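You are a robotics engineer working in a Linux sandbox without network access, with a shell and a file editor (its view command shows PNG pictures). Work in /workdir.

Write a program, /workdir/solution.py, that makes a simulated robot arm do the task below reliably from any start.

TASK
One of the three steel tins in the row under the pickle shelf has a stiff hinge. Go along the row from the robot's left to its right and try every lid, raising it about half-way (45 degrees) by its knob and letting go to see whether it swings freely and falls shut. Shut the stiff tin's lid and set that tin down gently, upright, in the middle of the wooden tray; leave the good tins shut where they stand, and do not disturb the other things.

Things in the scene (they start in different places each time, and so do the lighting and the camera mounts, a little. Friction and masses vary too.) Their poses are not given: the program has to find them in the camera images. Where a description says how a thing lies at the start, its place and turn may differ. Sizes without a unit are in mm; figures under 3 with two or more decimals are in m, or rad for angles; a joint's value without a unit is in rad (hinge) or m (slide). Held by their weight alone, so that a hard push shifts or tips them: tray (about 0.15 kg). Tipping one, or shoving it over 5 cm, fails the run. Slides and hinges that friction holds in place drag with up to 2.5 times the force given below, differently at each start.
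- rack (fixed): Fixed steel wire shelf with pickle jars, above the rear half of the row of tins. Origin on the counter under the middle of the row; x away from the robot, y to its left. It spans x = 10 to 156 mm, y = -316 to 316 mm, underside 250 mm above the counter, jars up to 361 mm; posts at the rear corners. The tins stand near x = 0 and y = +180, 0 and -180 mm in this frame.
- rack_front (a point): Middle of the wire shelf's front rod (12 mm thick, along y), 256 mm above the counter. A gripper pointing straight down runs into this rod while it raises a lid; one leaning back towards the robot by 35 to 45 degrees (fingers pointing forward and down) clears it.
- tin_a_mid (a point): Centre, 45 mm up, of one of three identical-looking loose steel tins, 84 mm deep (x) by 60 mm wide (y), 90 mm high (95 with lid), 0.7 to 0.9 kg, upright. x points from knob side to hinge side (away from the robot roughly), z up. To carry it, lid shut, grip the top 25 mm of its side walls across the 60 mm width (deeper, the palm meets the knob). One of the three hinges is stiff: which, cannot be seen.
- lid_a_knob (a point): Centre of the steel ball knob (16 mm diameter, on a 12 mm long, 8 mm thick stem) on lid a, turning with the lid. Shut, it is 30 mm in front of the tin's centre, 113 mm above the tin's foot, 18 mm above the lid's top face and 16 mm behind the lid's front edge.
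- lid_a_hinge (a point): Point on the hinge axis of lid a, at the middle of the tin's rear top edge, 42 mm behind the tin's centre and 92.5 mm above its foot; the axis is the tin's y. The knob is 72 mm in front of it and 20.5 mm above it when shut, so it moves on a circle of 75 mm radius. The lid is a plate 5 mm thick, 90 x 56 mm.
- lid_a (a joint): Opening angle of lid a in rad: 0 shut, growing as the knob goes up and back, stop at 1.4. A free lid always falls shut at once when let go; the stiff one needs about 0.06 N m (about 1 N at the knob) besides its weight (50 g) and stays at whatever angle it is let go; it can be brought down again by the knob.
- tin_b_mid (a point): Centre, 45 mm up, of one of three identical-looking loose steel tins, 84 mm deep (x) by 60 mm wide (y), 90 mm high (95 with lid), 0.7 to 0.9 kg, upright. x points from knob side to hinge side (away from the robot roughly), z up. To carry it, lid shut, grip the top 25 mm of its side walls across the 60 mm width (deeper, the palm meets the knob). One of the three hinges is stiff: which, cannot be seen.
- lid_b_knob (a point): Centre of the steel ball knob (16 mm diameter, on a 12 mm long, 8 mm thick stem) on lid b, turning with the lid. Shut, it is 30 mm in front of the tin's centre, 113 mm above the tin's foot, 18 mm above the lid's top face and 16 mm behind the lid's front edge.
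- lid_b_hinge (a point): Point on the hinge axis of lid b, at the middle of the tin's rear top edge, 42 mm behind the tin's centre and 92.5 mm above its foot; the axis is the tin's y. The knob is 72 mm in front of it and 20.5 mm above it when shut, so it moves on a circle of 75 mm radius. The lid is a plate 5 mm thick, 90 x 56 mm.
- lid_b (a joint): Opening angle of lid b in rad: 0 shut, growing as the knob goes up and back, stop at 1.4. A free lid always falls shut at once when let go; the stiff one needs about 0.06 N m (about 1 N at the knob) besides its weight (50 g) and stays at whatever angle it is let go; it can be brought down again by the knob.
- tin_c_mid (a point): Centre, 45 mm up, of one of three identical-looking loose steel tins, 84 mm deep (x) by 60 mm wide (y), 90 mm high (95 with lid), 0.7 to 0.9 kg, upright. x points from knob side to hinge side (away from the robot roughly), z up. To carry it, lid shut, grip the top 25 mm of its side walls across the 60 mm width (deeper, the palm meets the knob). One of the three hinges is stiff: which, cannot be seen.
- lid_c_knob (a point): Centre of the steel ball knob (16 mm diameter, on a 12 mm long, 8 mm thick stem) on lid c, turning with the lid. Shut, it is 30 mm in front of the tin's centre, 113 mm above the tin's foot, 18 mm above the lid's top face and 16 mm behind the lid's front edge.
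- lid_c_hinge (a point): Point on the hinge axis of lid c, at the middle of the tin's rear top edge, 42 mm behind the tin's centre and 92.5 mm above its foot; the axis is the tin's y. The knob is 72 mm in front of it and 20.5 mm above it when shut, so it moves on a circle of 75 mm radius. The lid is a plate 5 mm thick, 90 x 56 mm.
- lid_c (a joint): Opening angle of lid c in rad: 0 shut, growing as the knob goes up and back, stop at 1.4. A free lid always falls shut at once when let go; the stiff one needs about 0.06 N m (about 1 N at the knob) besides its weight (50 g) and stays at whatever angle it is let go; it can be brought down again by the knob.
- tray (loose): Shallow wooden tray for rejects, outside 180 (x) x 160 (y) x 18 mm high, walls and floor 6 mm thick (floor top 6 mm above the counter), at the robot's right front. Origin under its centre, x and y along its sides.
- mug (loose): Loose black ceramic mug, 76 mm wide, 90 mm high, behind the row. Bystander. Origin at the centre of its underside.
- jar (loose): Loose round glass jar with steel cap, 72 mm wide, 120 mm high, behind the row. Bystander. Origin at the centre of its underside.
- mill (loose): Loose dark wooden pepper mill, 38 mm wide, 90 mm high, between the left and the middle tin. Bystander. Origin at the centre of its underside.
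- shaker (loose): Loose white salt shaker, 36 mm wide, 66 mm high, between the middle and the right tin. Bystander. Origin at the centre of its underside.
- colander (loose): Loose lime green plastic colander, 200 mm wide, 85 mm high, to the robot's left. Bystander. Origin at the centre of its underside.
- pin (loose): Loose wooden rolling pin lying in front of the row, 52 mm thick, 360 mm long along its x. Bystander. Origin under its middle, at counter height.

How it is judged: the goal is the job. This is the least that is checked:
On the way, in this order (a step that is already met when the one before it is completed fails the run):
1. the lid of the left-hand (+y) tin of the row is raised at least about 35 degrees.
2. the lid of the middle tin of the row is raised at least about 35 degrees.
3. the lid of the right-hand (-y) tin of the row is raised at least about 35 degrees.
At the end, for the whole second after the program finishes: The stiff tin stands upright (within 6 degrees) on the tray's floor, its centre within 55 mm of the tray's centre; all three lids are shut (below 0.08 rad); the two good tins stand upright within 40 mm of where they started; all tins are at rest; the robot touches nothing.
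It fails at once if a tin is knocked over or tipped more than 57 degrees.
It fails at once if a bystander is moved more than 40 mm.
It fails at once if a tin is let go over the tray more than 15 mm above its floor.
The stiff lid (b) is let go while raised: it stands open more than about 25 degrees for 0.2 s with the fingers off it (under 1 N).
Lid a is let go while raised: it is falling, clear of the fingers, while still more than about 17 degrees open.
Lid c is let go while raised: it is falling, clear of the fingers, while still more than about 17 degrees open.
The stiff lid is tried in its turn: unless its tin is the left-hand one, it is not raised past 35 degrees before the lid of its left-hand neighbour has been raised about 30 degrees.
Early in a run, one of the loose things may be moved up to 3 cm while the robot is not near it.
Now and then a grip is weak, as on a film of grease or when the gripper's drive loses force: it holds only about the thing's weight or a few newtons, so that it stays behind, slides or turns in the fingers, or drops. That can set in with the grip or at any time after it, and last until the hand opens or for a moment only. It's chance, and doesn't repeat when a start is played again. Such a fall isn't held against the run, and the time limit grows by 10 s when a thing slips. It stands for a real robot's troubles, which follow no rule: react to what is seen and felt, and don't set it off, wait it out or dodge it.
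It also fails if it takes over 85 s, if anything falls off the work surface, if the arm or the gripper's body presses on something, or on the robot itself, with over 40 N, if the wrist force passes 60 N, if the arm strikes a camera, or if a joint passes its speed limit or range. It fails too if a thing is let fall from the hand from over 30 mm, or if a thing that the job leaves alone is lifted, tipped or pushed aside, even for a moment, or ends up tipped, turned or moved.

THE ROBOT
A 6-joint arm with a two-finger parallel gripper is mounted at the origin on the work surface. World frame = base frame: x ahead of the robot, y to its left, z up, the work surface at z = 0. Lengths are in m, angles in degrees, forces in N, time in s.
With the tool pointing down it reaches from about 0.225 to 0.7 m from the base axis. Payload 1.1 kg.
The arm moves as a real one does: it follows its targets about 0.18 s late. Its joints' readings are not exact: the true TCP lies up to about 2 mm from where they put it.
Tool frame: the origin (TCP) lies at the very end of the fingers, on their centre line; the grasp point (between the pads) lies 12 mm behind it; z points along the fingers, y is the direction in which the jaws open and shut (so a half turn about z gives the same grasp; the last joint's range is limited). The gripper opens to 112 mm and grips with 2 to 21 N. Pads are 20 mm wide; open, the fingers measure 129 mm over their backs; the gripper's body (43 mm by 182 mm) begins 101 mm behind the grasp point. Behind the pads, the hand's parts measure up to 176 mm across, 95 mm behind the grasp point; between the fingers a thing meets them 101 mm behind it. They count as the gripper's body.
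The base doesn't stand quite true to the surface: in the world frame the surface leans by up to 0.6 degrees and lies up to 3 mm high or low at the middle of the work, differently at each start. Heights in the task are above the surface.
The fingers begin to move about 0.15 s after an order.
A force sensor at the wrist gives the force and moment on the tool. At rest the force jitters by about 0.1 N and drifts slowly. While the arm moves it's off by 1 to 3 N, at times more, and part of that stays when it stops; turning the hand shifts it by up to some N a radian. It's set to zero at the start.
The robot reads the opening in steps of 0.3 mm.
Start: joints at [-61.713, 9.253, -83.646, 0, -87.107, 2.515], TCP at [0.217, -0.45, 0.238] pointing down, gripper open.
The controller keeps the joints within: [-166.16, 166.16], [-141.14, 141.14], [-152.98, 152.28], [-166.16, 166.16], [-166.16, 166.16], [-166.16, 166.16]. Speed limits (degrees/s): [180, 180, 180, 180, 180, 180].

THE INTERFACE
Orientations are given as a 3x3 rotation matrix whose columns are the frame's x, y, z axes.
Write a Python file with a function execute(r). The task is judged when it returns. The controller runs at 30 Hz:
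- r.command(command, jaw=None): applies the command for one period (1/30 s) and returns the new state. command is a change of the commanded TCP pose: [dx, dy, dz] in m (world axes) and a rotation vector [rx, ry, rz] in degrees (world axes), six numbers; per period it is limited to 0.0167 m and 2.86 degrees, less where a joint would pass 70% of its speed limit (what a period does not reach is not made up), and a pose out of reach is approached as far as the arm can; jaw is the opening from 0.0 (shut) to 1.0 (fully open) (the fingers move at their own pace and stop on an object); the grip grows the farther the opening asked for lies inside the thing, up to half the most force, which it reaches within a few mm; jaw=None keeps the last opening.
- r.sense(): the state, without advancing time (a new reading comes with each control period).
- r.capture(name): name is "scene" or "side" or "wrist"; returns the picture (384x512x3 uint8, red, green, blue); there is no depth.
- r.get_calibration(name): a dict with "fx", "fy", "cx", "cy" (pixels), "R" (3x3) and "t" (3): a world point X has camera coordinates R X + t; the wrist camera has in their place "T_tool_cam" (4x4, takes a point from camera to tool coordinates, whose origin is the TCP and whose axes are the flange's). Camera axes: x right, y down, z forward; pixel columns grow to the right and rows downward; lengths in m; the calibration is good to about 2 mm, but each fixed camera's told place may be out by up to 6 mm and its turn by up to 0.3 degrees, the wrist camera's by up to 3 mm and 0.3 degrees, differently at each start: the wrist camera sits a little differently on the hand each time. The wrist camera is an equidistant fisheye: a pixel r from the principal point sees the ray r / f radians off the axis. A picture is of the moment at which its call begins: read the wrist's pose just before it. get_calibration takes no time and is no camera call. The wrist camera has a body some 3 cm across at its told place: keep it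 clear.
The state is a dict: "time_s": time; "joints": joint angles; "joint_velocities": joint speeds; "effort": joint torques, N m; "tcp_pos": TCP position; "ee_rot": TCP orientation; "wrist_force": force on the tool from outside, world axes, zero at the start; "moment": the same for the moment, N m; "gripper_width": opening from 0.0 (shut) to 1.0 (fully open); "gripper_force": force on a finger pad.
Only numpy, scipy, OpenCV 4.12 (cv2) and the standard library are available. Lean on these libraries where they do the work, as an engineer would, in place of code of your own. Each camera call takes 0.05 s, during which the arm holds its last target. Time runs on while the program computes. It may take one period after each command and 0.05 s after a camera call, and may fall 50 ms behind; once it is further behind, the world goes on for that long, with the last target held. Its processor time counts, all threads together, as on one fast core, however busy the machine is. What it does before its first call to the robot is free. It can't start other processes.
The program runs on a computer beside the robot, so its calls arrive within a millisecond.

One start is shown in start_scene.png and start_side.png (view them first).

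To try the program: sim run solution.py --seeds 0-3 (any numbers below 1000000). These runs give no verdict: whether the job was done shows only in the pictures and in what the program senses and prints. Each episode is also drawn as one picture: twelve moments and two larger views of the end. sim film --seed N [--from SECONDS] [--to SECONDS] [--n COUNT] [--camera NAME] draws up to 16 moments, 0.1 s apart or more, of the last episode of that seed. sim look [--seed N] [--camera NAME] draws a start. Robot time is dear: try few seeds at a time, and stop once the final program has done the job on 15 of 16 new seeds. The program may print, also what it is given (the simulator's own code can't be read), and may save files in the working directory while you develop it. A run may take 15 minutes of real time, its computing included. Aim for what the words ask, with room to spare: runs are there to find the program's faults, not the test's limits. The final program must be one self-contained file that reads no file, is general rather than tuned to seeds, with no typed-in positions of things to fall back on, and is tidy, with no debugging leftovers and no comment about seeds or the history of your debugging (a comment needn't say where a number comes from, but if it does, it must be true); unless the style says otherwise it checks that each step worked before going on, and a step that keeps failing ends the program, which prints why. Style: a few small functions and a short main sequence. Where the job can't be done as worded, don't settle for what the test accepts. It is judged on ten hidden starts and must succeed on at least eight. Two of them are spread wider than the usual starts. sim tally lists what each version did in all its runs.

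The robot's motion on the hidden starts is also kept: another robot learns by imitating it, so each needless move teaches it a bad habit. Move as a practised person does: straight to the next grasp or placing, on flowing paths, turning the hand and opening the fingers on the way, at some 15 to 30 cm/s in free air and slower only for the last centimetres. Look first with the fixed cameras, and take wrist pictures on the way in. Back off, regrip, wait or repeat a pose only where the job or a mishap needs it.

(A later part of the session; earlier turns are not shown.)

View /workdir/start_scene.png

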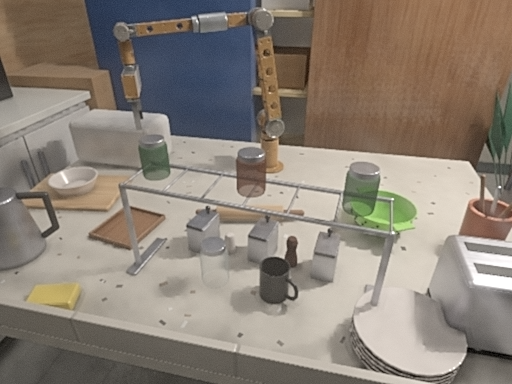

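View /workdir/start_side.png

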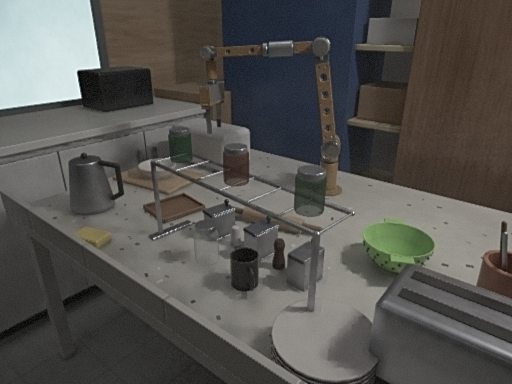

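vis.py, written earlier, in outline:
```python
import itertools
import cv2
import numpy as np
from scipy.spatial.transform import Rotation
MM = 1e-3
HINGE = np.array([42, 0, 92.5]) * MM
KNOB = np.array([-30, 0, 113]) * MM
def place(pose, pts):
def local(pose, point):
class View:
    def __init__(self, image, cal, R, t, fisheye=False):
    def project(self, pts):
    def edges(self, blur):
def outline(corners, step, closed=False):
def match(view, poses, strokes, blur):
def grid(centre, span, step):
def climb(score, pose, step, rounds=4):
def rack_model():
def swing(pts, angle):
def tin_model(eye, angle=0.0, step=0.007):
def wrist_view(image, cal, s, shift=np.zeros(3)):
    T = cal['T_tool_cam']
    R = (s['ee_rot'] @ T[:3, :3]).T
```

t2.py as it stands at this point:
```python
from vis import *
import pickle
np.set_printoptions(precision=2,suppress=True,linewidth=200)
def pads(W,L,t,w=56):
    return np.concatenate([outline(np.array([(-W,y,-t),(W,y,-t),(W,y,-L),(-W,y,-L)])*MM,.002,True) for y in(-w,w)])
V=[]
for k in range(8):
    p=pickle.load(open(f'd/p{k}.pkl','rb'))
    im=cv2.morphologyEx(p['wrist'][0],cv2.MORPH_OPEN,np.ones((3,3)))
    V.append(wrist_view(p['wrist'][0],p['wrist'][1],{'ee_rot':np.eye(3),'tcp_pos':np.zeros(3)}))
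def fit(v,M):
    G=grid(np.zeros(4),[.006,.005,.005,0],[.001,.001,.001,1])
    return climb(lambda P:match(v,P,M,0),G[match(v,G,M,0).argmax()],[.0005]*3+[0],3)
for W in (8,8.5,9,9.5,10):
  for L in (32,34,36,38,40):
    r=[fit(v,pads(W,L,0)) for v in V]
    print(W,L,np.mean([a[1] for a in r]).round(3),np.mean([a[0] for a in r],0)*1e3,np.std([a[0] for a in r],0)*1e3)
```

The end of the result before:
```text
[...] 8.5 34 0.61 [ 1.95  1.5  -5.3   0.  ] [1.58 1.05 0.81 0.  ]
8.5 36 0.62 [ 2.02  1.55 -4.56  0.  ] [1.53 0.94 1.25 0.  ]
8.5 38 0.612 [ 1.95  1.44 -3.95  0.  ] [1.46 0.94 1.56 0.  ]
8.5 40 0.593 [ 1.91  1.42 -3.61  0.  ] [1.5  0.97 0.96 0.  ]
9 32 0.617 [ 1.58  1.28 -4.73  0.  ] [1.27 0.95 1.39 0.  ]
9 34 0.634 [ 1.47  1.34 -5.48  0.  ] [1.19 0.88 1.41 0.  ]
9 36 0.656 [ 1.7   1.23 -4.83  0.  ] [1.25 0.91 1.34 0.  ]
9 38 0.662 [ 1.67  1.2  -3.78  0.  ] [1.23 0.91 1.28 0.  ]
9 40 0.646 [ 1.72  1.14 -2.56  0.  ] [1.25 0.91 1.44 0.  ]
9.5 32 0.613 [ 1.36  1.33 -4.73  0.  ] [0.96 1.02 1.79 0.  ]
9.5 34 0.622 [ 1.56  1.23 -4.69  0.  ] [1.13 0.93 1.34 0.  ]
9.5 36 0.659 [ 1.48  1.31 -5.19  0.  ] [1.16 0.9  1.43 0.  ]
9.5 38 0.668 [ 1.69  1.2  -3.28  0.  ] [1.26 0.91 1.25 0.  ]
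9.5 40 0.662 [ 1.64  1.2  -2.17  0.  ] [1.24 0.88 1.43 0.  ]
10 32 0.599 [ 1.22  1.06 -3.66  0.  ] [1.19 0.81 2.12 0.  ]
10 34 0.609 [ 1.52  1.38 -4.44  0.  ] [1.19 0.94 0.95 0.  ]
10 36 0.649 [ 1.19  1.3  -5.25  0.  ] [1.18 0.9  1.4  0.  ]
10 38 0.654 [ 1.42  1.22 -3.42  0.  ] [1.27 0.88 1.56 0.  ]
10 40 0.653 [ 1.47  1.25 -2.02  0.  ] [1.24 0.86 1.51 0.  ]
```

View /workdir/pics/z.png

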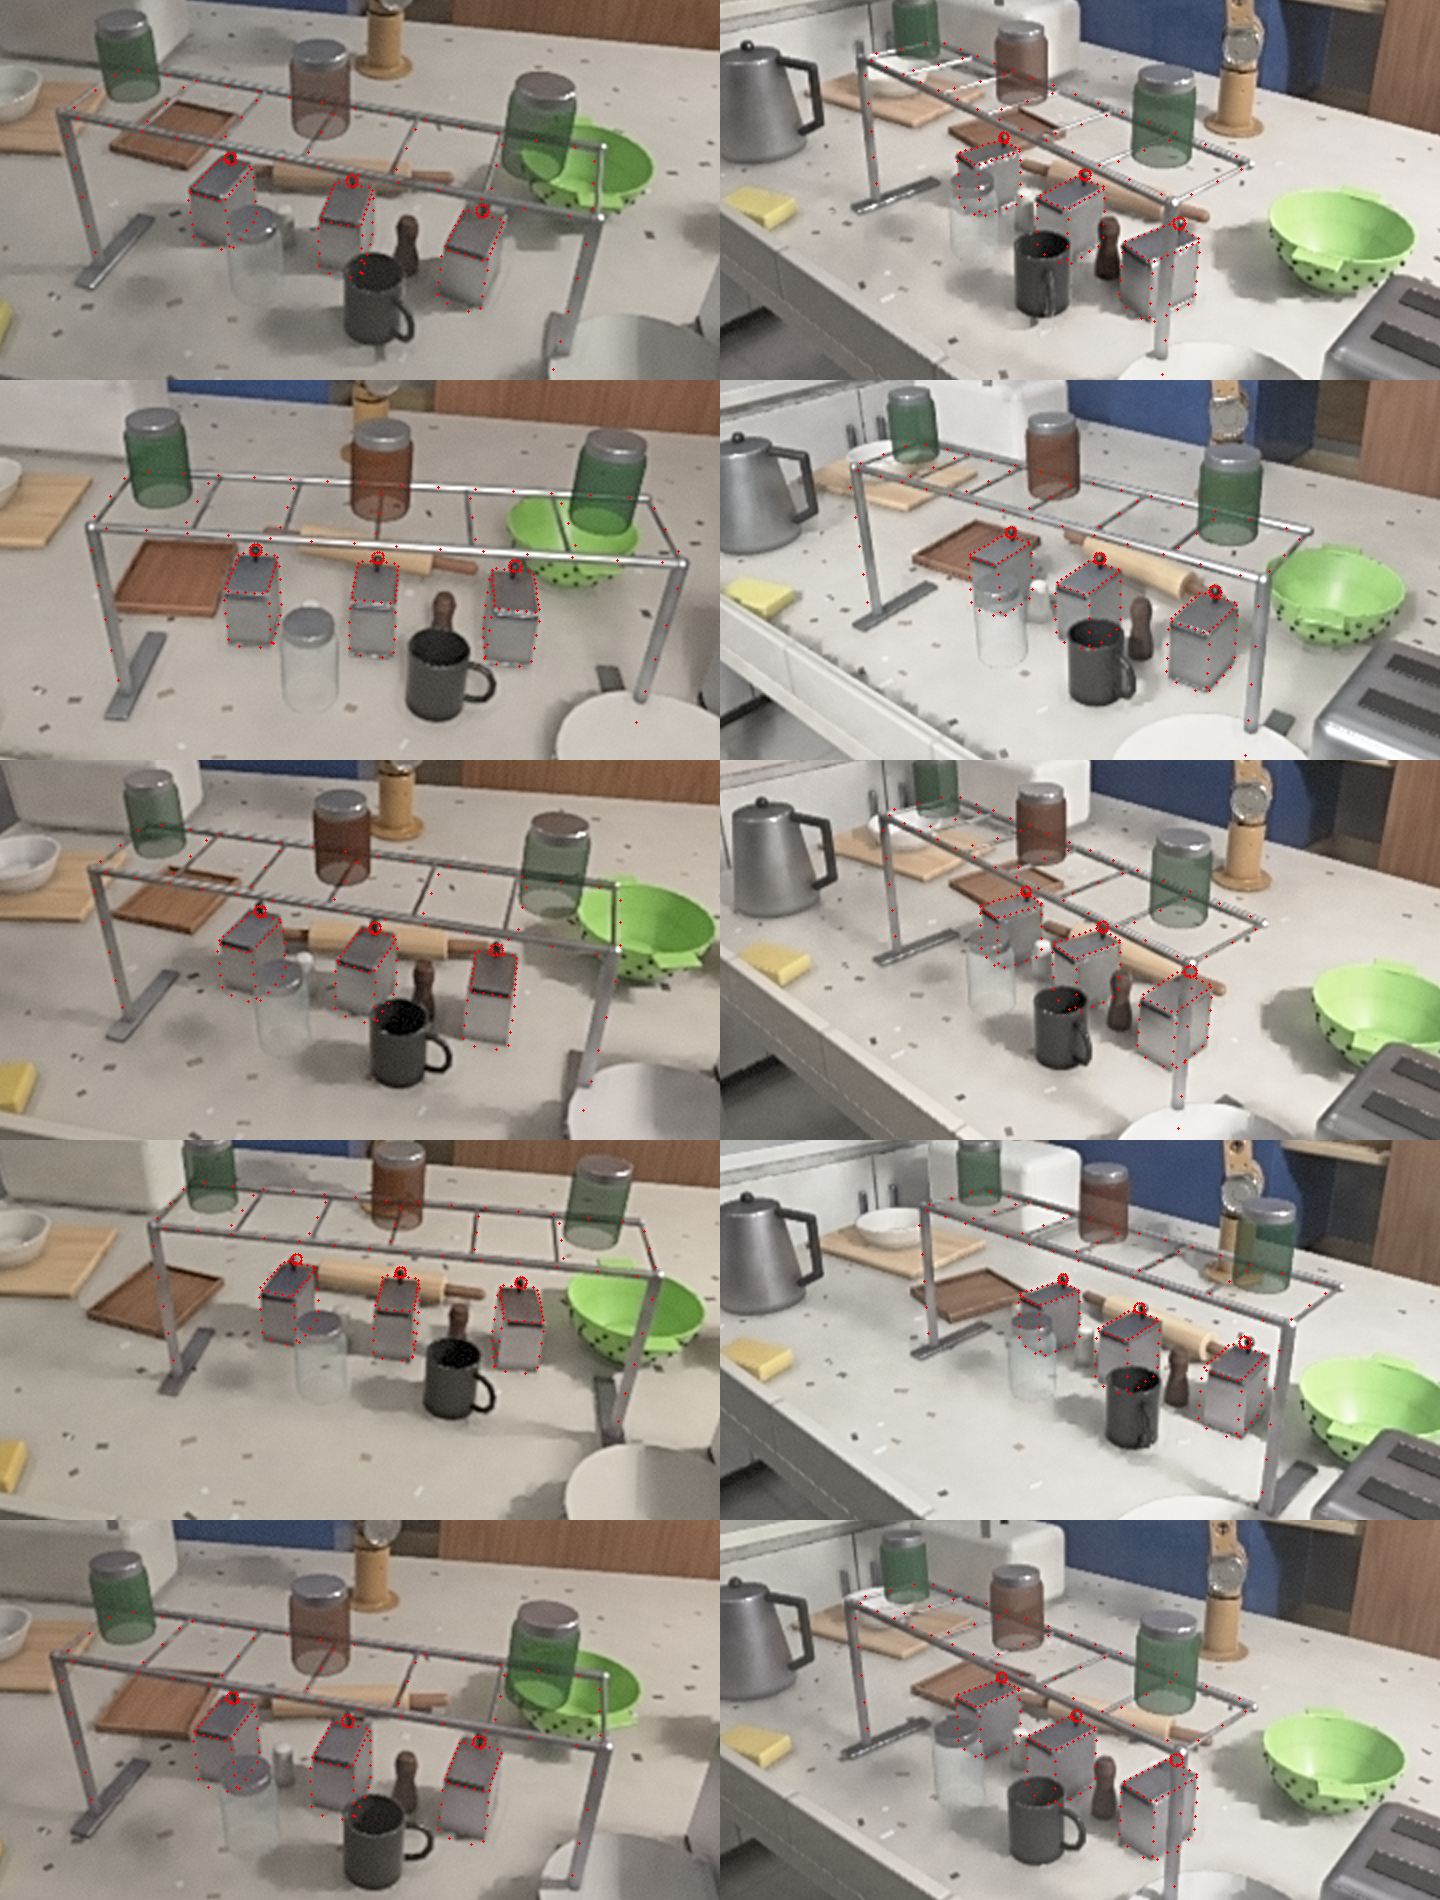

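```bash
cd /workdir; cat > t2.py <<'E'
from vis import *
import pickle
np.set_printoptions(precision=2,suppress=True,linewidth=200)
def pads(W,L,t,h,w=56):
    return np.concatenate([outline(np.array([(W,s*(w+h),-t),(W,s*w,-t),(-W,s*w,-t),(-W,s*w,-L),(-W,s*(w+h),-L),(W,s*(w+h),-L)])*MM,.002,True) for s in(-1,1)])
V=[]
for k in range(8):
    p=pickle.load(open(f'd/p{k}.pkl','rb'))
    V.append(wrist_view(p['wrist'][0],p['wrist'][1],{'ee_rot':np.eye(3),'tcp_pos':np.zeros(3)}))
def fit(v,M):
    G=grid(np.zeros(4),[.005,.005,.005,0],[.001,.001,.001,1])
    return climb(lambda P:match(v,P,M,0),G[match(v,G,M,0).argmax()],[.0005]*3+[0],3)
if __name__=='__main__':
  R=[]
  for W in (9,9.5,10):
   for L in (36,37,38,39,40):
    for h in (1,1.5,2,3):
      r=[fit(v,pads(W,L,0,h)) for v in V]
      R.append((np.mean([a[1] for a in r]).round(3),W,L,h,np.mean([a[0] for a in r],0)*1e3,np.std([a[0] for a in r],0)*1e3))
  R.sort(key=lambda r:-r[0])
  for r in R[:10]:print(*r)
  M=pads(R[0][1],R[0][2],0,R[0][3]);ims=[]
  for v in V:
    q,s=fit(v,M);print(q*1e3,s);z=draw(v,[(q,M)],6);ims.append(np.hstack([z[1290:1800,700:1000],z[1290:1800,1880:2180]]))
  cv2.imwrite('pics/z2.png',np.vstack([np.hstack(ims[:3]),np.hstack(ims[3:6])]))
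E
python3 t2.py
cat > t3.py <<'E'
from vis import *
from t2 import pads,fit
import pickle,time
from scipy.optimize import least_squares
np.set_printoptions(precision=4,suppress=True,linewidth=200)
ims=[]
for k,rack in enumerate(np.array([[.578,.046,0,-.085],[.594,.106,0,.095]])):
    cal,log,pics=pickle.load(open(f'e/p{k}.pkl','rb'))
    for i in range(3,7):
        v=wrist_view(pics[i][2],cal['wrist'],pics[i][1]);items=[]
        for y in (.18,0,-.18):
            g=np.r_[place(rack,[0,y,0])[0],rack[3]]
            if abs(g[1]-v.eye[1])>.25: continue
            t=time.process_time()
            M=tin_model(local(g,v.eye))
            G=grid(g,[.04,.04,0,.3],[.004,.004,1,.1])
            q=G[match(v,G,M,2).argmax()]
            M=tin_model(local(q,v.eye),0,.004)
            q,s=climb(lambda P:match(v,P,M,1),q,[.002,.002,.002,.04],2)
            q,s=climb(lambda P:match(v,P,M,0),q,[.0005,.0005,.002,.01],3)
            print(k,y,i,q,s,time.process_time()-t);items.append((q,M))
        ims.append(draw(v,items,3)[250:750,350:1250])
cv2.imwrite('pics/z.png',np.vstack([np.hstack(ims[i*2:i*2+2]) for i in range(4)]))
Q=np.radians([l[3]['joints'] for l in log]);P=np.array([l[3]['tcp_pos'] for l in log]);RR=np.array([l[3]['ee_rot'] for l in log])
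E=Rotation.from_euler
def fk(Q,a):
    R=E('z',Q[:,:1]);p=R.apply([a[4],0,a[0]])
    R=R*E('y',Q[:,1:2]);p=p+R.apply([a[5],0,a[1]])
    R=R*E('y',-Q[:,2:3]);p=p+R.apply([a[6],0,a[2]])
    R=R*E('z',Q[:,3:4])*E('y',-Q[:,4:5]);p=p+R.apply([0,0,a[3]])
    return p,R
r=least_squares(lambda a:(fk(Q,a)[0]-P).ravel(),[.2,.3,.3,.3,0,0,0]);print(r.x,np.abs(r.fun).max())
print((fk(Q,r.x)[1].inv()*Rotation.from_matrix(RR)).as_rotvec(degrees=True)[::60],np.degrees(Q[::60,5]))
E
python3 t3.py
```

View /workdir/pics/z.png

View /workdir/pics/z2.png

```text
0.745 9 36 2 [ 0.14  0.98 -1.13  0.  ] [1.2  0.91 1.36 0.  ]
0.739 9 36 1.5 [ 0.56  1.06 -1.89  0.  ] [1.2 0.9 1.4 0. ]
0.723 9 36 1 [ 1.    1.14 -2.75  0.  ] [1.2  0.88 1.35 0.  ]
0.722 9 37 2 [ 0.11  1.   -0.56  0.  ] [1.2  0.91 1.34 0.  ]
0.72 9 37 1.5 [ 0.58  1.06 -1.13  0.  ] [1.15 0.9  1.41 0.  ]
0.712 9 36 3 [-0.73  0.87  0.    0.  ] [1.27 0.91 1.43 0.  ]
0.707 9 37 1 [ 0.97  1.13 -1.97  0.  ] [1.23 0.88 1.45 0.  ]
0.703 9.5 36 1.5 [ 0.16  1.05 -2.17  0.  ] [1.16 0.89 1.25 0.  ]
0.702 9.5 36 2 [-0.25  1.02 -1.36  0.  ] [1.16 0.92 1.41 0.  ]
0.699 9 38 1.5 [ 0.5   1.05 -0.72  0.  ] [1.25 0.85 1.53 0.  ]
[-0.62  1.75 -1.88  0.  ] 0.7057484
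[-1.   -1.13 -1.25  0.  ] 0.7437911
[-1.63  1.5  -0.5   0.  ] 0.7442981
[ 0.5   1.   -2.25  0.  ] 0.7599517
[1.   1.   1.38 0.  ] 0.7433034
[2.5  1.63 0.38 0.  ] 0.75425434
[ 0.38  1.75 -3.    0.  ] 0.7556201
[ 0.    0.38 -1.88  0.  ] 0.7567602
0 0.18 3 [ 0.6118  0.2374  0.     -0.2175] 0.60567355 0.126243251
0 0 3 [ 0.591   0.0565 -0.002  -0.04  ] 0.4919361 0.10745845999999992
0 0.18 4 [ 0.6103  0.2365  0.002  -0.22  ] 0.6224625 0.11231959600000008
0 0 4 [ 0.5914  0.0558 -0.003  -0.0275] 0.5117703 0.09416364399999999
0 0.18 5 [ 0.609   0.2359  0.002  -0.24  ] 0.5257325 0.12930839799999982
0 0 5 [ 0.5898  0.0576 -0.0015 -0.035 ] 0.564465 0.08074083099999996
0 -0.18 5 [ 0.578  -0.1357 -0.0035 -0.1775] 0.5302796 0.08031556800000006
0 0 6 [ 0.5855  0.0551  0.001  -0.04  ] 0.5653827 0.129612418
0 -0.18 6 [ 0.5745 -0.1352  0.0015 -0.1825] 0.5353213 0.09480858399999992
1 0.18 3 [ 0.5617  0.2887 -0.0045  0.07  ] 0.54266185 0.14091389500000018
1 0 3 [ 0.5836  0.1035 -0.0045  0.085 ] 0.5464895 0.09402865099999991
1 -0.18 3 [ 0.5952 -0.0639  0.      0.13  ] 0.44468385 0.08119571099999989
1 0.18 4 [ 0.5637  0.2904 -0.008   0.065 ] 0.552589 0.12687200199999982
1 0 4 [ 0.5835  0.1032 -0.005   0.085 ] 0.5538251 0.08090006800000005
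1 0 5 [ 0.5822  0.104  -0.0035  0.0775] 0.6188124 0.1433170050000001
1 -0.18 5 [ 0.5958 -0.0677 -0.004   0.1125] 0.5691402 0.10680222799999983
1 -0.18 6 [ 0.5967 -0.0658 -0.008   0.095 ] 0.60136896 0.12719476899999993
[ 0.1879  0.3995  0.4166  0.3248  0.0291 -0.0083 -0.0013] 0.022120925687486137
[[  -0.       -0.     -177.4778]
 [  -0.       -0.     -163.6702]
 [  -0.       -0.     -121.7881]
 [  -0.       -0.     -144.3583]
 [  -0.        0.      137.5678]
 [  -0.        0.      156.3122]] [  2.5222  16.3298  58.2119  35.6417 -42.4322 -23.6878]
```

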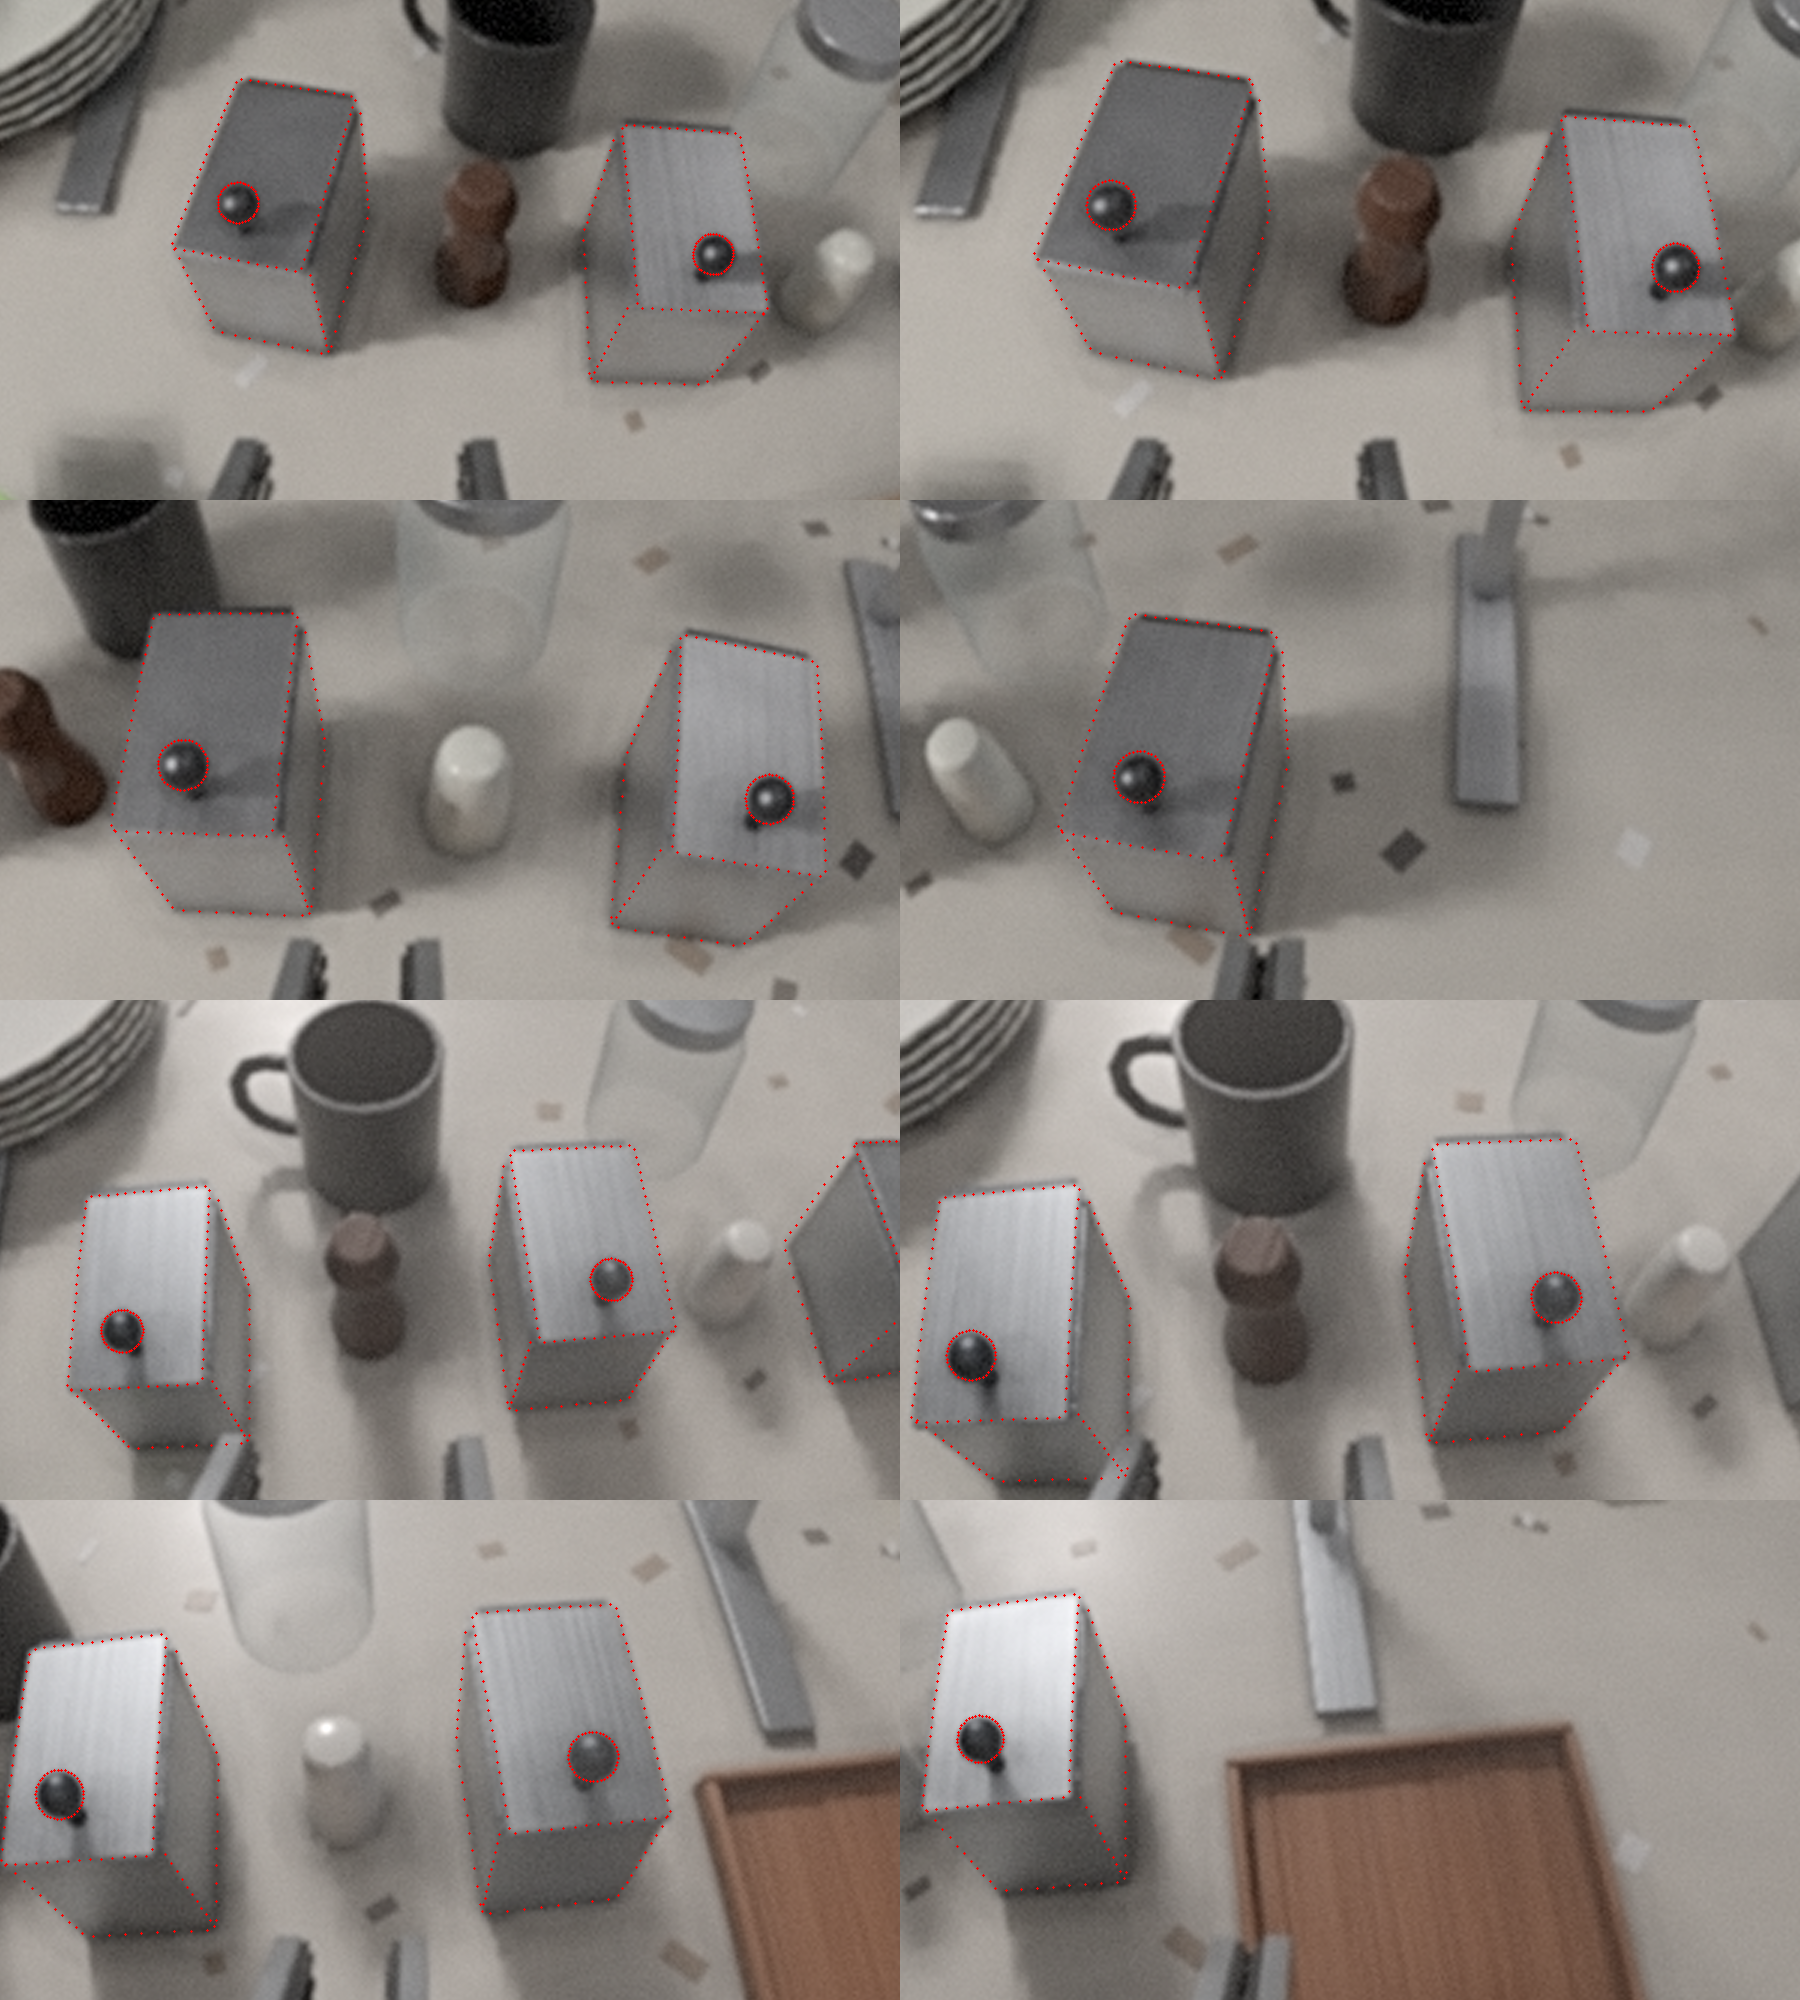

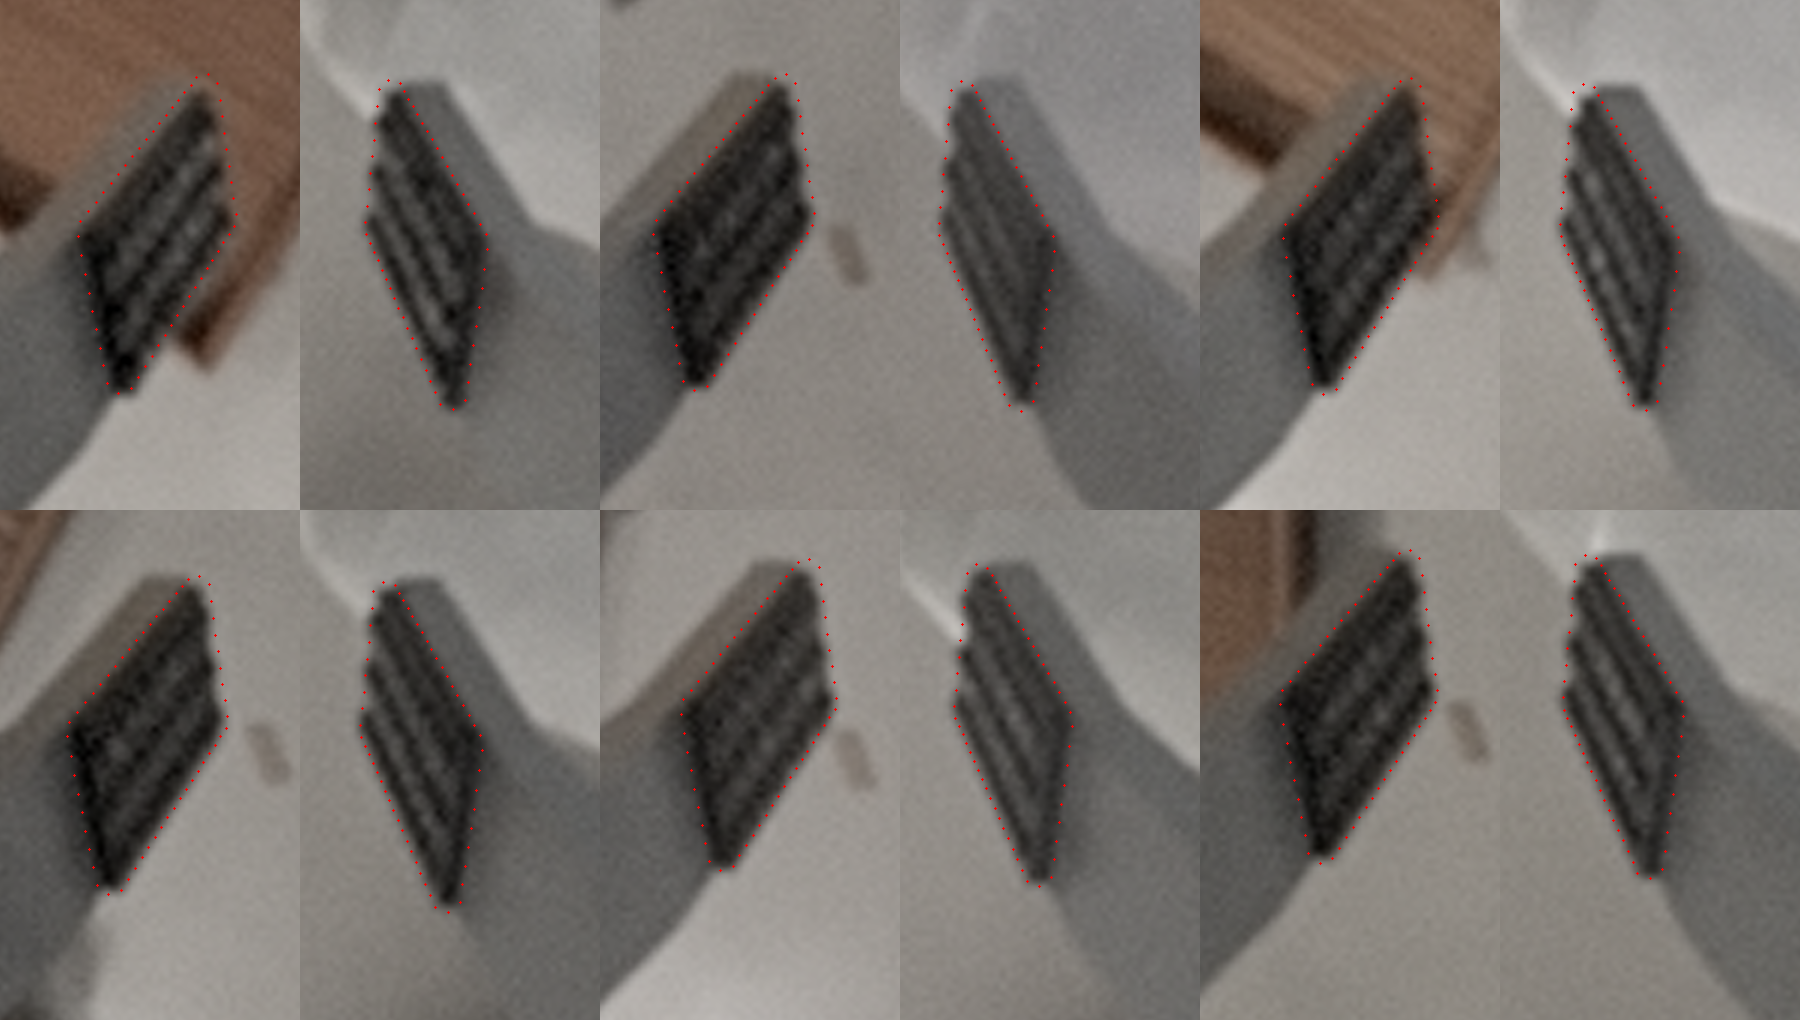

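```bash
cd /workdir; cat > kin.py <<'E'
import pickle,numpy as np
from scipy.spatial.transform import Rotation
from scipy.optimize import least_squares
np.set_printoptions(precision=4,suppress=True,linewidth=200)
cal,log,pics=pickle.load(open(f'e/p1.pkl','rb'))
Q=np.radians([l[3]['joints'] for l in log]);P=np.array([l[3]['tcp_pos'] for l in log])
E=Rotation.from_euler
def fk(Q,a):
    R=E('z',Q[:,:1]);p=R.apply([a[4],a[7],a[0]])
    R=R*E('y',Q[:,1:2]);p=p+R.apply([a[5],0,a[1]])
    R=R*E('y',-Q[:,2:3]);p=p+R.apply([a[6],0,a[2]])
    R=R*E('z',Q[:,3:4]);p=p+R.apply([0,a[8],0])
    R=R*E('y',-Q[:,4:5]);p=p+R.apply([a[9],0,a[3]])
    return p,R*E('z',Q[:,5:6]+np.pi)
r=least_squares(lambda a:(fk(Q,a)[0]-P).ravel(),[.2,.3,.3,.3,0,0,0,0,0,0]);A=r.x
def hand(yaw,lean): return E('ZYZ',[yaw,180-lean,180],degrees=True)
def ik(p,R):
    def f(q):
        a,b=fk(q[None],A);return np.r_[a[0]-p,.3*(b[0]*R.inv()).as_rotvec()]
    r=least_squares(f,np.radians([np.degrees(np.arctan2(p[1],p[0])),-10,-125,0,-35,0]));return np.degrees(r.x).round(0),round(r.cost,6)
if __name__=='__main__':
  print(r.x,np.abs(r.fun).max())
  for lean in (40,35,30):
    for x in (.28,.32,.36,.42,.5,.66):
      for y,z in ((0,.15),(0.2,.15),(0,.07),(-.3,.075)):
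        print(lean,x,y,z,*ik(np.array([x,y,z]),hand(0,lean)))
E
python3 kin.py
```

```text
[ 0.1973  0.3835  0.4384  0.3152 -0.     -0.      0.      0.0145 -0.0365 -0.    ] 9.22245335654992e-11
40 0.28 0 0.15 [  16.  -70. -153.  -12.  -59.   19.] 0.0
40 0.28 0.2 0.15 [  72.  -32. -143.  -43.  -63.   90.] 0.0
40 0.28 0 0.07 [  16.  -72. -164.  -13.  -50.   21.] 0.0
40 0.28 -0.3 0.075 [ -74.   -6. -129.   49.  -55. -102.] 0.0
40 0.32 0 0.15 [  11.  -57. -150.   -9.  -48.   14.] 0.0
40 0.32 0.2 0.15 [  63.  -29. -141.  -44.  -56.   84.] 0.0
40 0.32 0 0.07 [  10.  -53. -159.  -12.  -35.   18.] 0.0
40 0.32 -0.3 0.075 [ -67.   -4. -128.   50.  -51.  -98.] 0.0
40 0.36 0 0.15 [   8.  -46. -146.   -8.  -41.   12.] 0.0
40 0.36 0.2 0.15 [  54.  -24. -138.  -44.  -49.   79.] 0.0
40 0.36 0 0.07 [   8.  -39. -155.  -12.  -25.   17.] 0.0
40 0.36 -0.3 0.075 [ -61.   -2. -125.   50.  -47.  -93.] 0.0
40 0.42 0 0.15 [   6.  -32. -140.   -7.  -32.   10.] 0.0
40 0.42 0.2 0.15 [  45.  -16. -133.  -43.  -41.   73.] 0.0
40 0.42 0 0.07 [   6.  -23. -147.  -13.  -17.   16.] 0.0
40 0.42 -0.3 0.075 [ -53.    3. -120.   50.  -42.  -87.] 0.0
40 0.5 0 0.15 [   4.  -16. -130.   -6.  -26.    9.] 0.0
40 0.5 0.2 0.15 [  36.   -6. -124.  -42.  -35.   65.] 0.0
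40 0.5 0 0.07 [   4.   -8. -136.  -13.  -12.   15.] 0.0
40 0.5 -0.3 0.075 [ -44.   10. -112.   48.  -37.  -78.] 0.0
40 0.66 0 0.15 [   3.    9. -106.   -4.  -25.    6.] 0.0
40 0.66 0.2 0.15 [  25.   15. -102.  -33.  -31.   49.] 0.0
40 0.66 0 0.07 [   3.   15. -111.   -7.  -14.    9.] 0.0
40 0.66 -0.3 0.075 [-32.  26. -92.  39. -33. -59.] 0.0
35 0.28 0 0.15 [  13.  -63. -149.   -8.  -60.   15.] 0.0
35 0.28 0.2 0.15 [  67.  -32. -140.  -37.  -62.   82.] 0.0
35 0.28 0 0.07 [  12.  -62. -159.   -9.  -49.   17.] 0.0
35 0.28 -0.3 0.075 [ -69.   -7. -128.   42.  -54.  -93.] 0.0
35 0.32 0 0.15 [   9.  -51. -146.   -7.  -51.   11.] 0.0
35 0.32 0.2 0.15 [  59.  -27. -137.  -36.  -56.   76.] 0.0
35 0.32 0 0.07 [   9.  -47. -155.   -8.  -38.   14.] 0.0
35 0.32 -0.3 0.075 [ -63.   -5. -126.   42.  -50.  -88.] 0.0
35 0.36 0 0.15 [   7.  -41. -142.   -6.  -45.   10.] 0.0
35 0.36 0.2 0.15 [  51.  -22. -134.  -36.  -50.   70.] 0.0
35 0.36 0 0.07 [   7.  -35. -150.   -8.  -30.   13.] 0.0
35 0.36 -0.3 0.075 [ -57.   -2. -123.   42.  -46.  -83.] 0.0
35 0.42 0 0.15 [   5.  -28. -135.   -5.  -38.    8.] 0.0
35 0.42 0.2 0.15 [  43.  -15. -129.  -34.  -44.   63.] 0.0
35 0.42 0 0.07 [   5.  -21. -143.   -7.  -23.   11.] 0.0
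35 0.42 -0.3 0.075 [ -49.    3. -118.   41.  -42.  -76.] 0.0
35 0.5 0 0.15 [   4.  -13. -125.   -4.  -33.    7.] 0.0
35 0.5 0.2 0.15 [  35.   -4. -120.  -31.  -39.   55.] 0.0
35 0.5 0 0.07 [   4.   -6. -132.   -7.  -20.    9.] 0.0
35 0.5 -0.3 0.075 [ -41.   11. -110.   38.  -38.  -67.] 0.0
35 0.66 0 0.15 [   3.   11. -101.   -3.  -33.    4.] 0.0
35 0.66 0.2 0.15 [ 25.  17. -96. -23. -37.  40.] 0.0
35 0.66 0 0.07 [   3.   17. -106.   -4.  -22.    6.] 0.0
35 0.66 -0.3 0.075 [-30.  27. -88.  29. -37. -49.] 0.0
30 0.28 0 0.15 [  10.  -56. -145.   -6.  -61.   12.] 0.0
30 0.28 0.2 0.15 [  63.  -30. -136.  -30.  -62.   74.] 0.0
30 0.28 0 0.07 [  10.  -54. -155.   -7.  -50.   13.] 0.0
30 0.28 -0.3 0.075 [ -65.   -8. -126.   35.  -53.  -84.] 0.0
30 0.32 0 0.15 [   8.  -46. -142.   -5.  -55.    9.] 0.0
30 0.32 0.2 0.15 [  55.  -25. -134.  -29.  -57.   68.] 0.0
30 0.32 0 0.07 [   8.  -41. -151.   -6.  -41.   11.] 0.0
30 0.32 -0.3 0.075 [ -59.   -5. -124.   34.  -50.  -79.] 0.0
30 0.36 0 0.15 [   6.  -37. -138.   -4.  -49.    8.] 0.0
30 0.36 0.2 0.15 [  48.  -20. -130.  -28.  -52.   62.] 0.0
30 0.36 0 0.07 [   6.  -31. -146.   -5.  -35.   10.] 0.0
30 0.36 -0.3 0.075 [ -53.   -2. -121.   33.  -47.  -74.] 0.0
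30 0.42 0 0.15 [   5.  -25. -131.   -3.  -44.    7.] 0.0
30 0.42 0.2 0.15 [  40.  -13. -124.  -26.  -47.   55.] 0.0
30 0.42 0 0.07 [   5.  -18. -138.   -5.  -30.    8.] 0.0
30 0.42 -0.3 0.075 [ -46.    4. -116.   32.  -44.  -67.] 0.0
30 0.5 0 0.15 [   4.  -10. -121.   -3.  -40.    5.] 0.0
30 0.5 0.2 0.15 [  33.   -2. -115.  -23.  -44.   47.] 0.0
30 0.5 0 0.07 [   4.   -4. -127.   -4.  -27.    7.] 0.0
30 0.5 -0.3 0.075 [ -39.   12. -107.   29.  -41.  -58.] 0.0
30 0.66 0 0.15 [  2.  13. -96.  -2. -40.   4.] 0.0
30 0.66 0.2 0.15 [ 24.  19. -91. -17. -44.  33.] 0.0
30 0.66 0 0.07 [   2.   18. -102.   -2.  -30.    4.] 0.0
30 0.66 -0.3 0.075 [-29.  29. -84.  21. -42. -42.] 0.0
```

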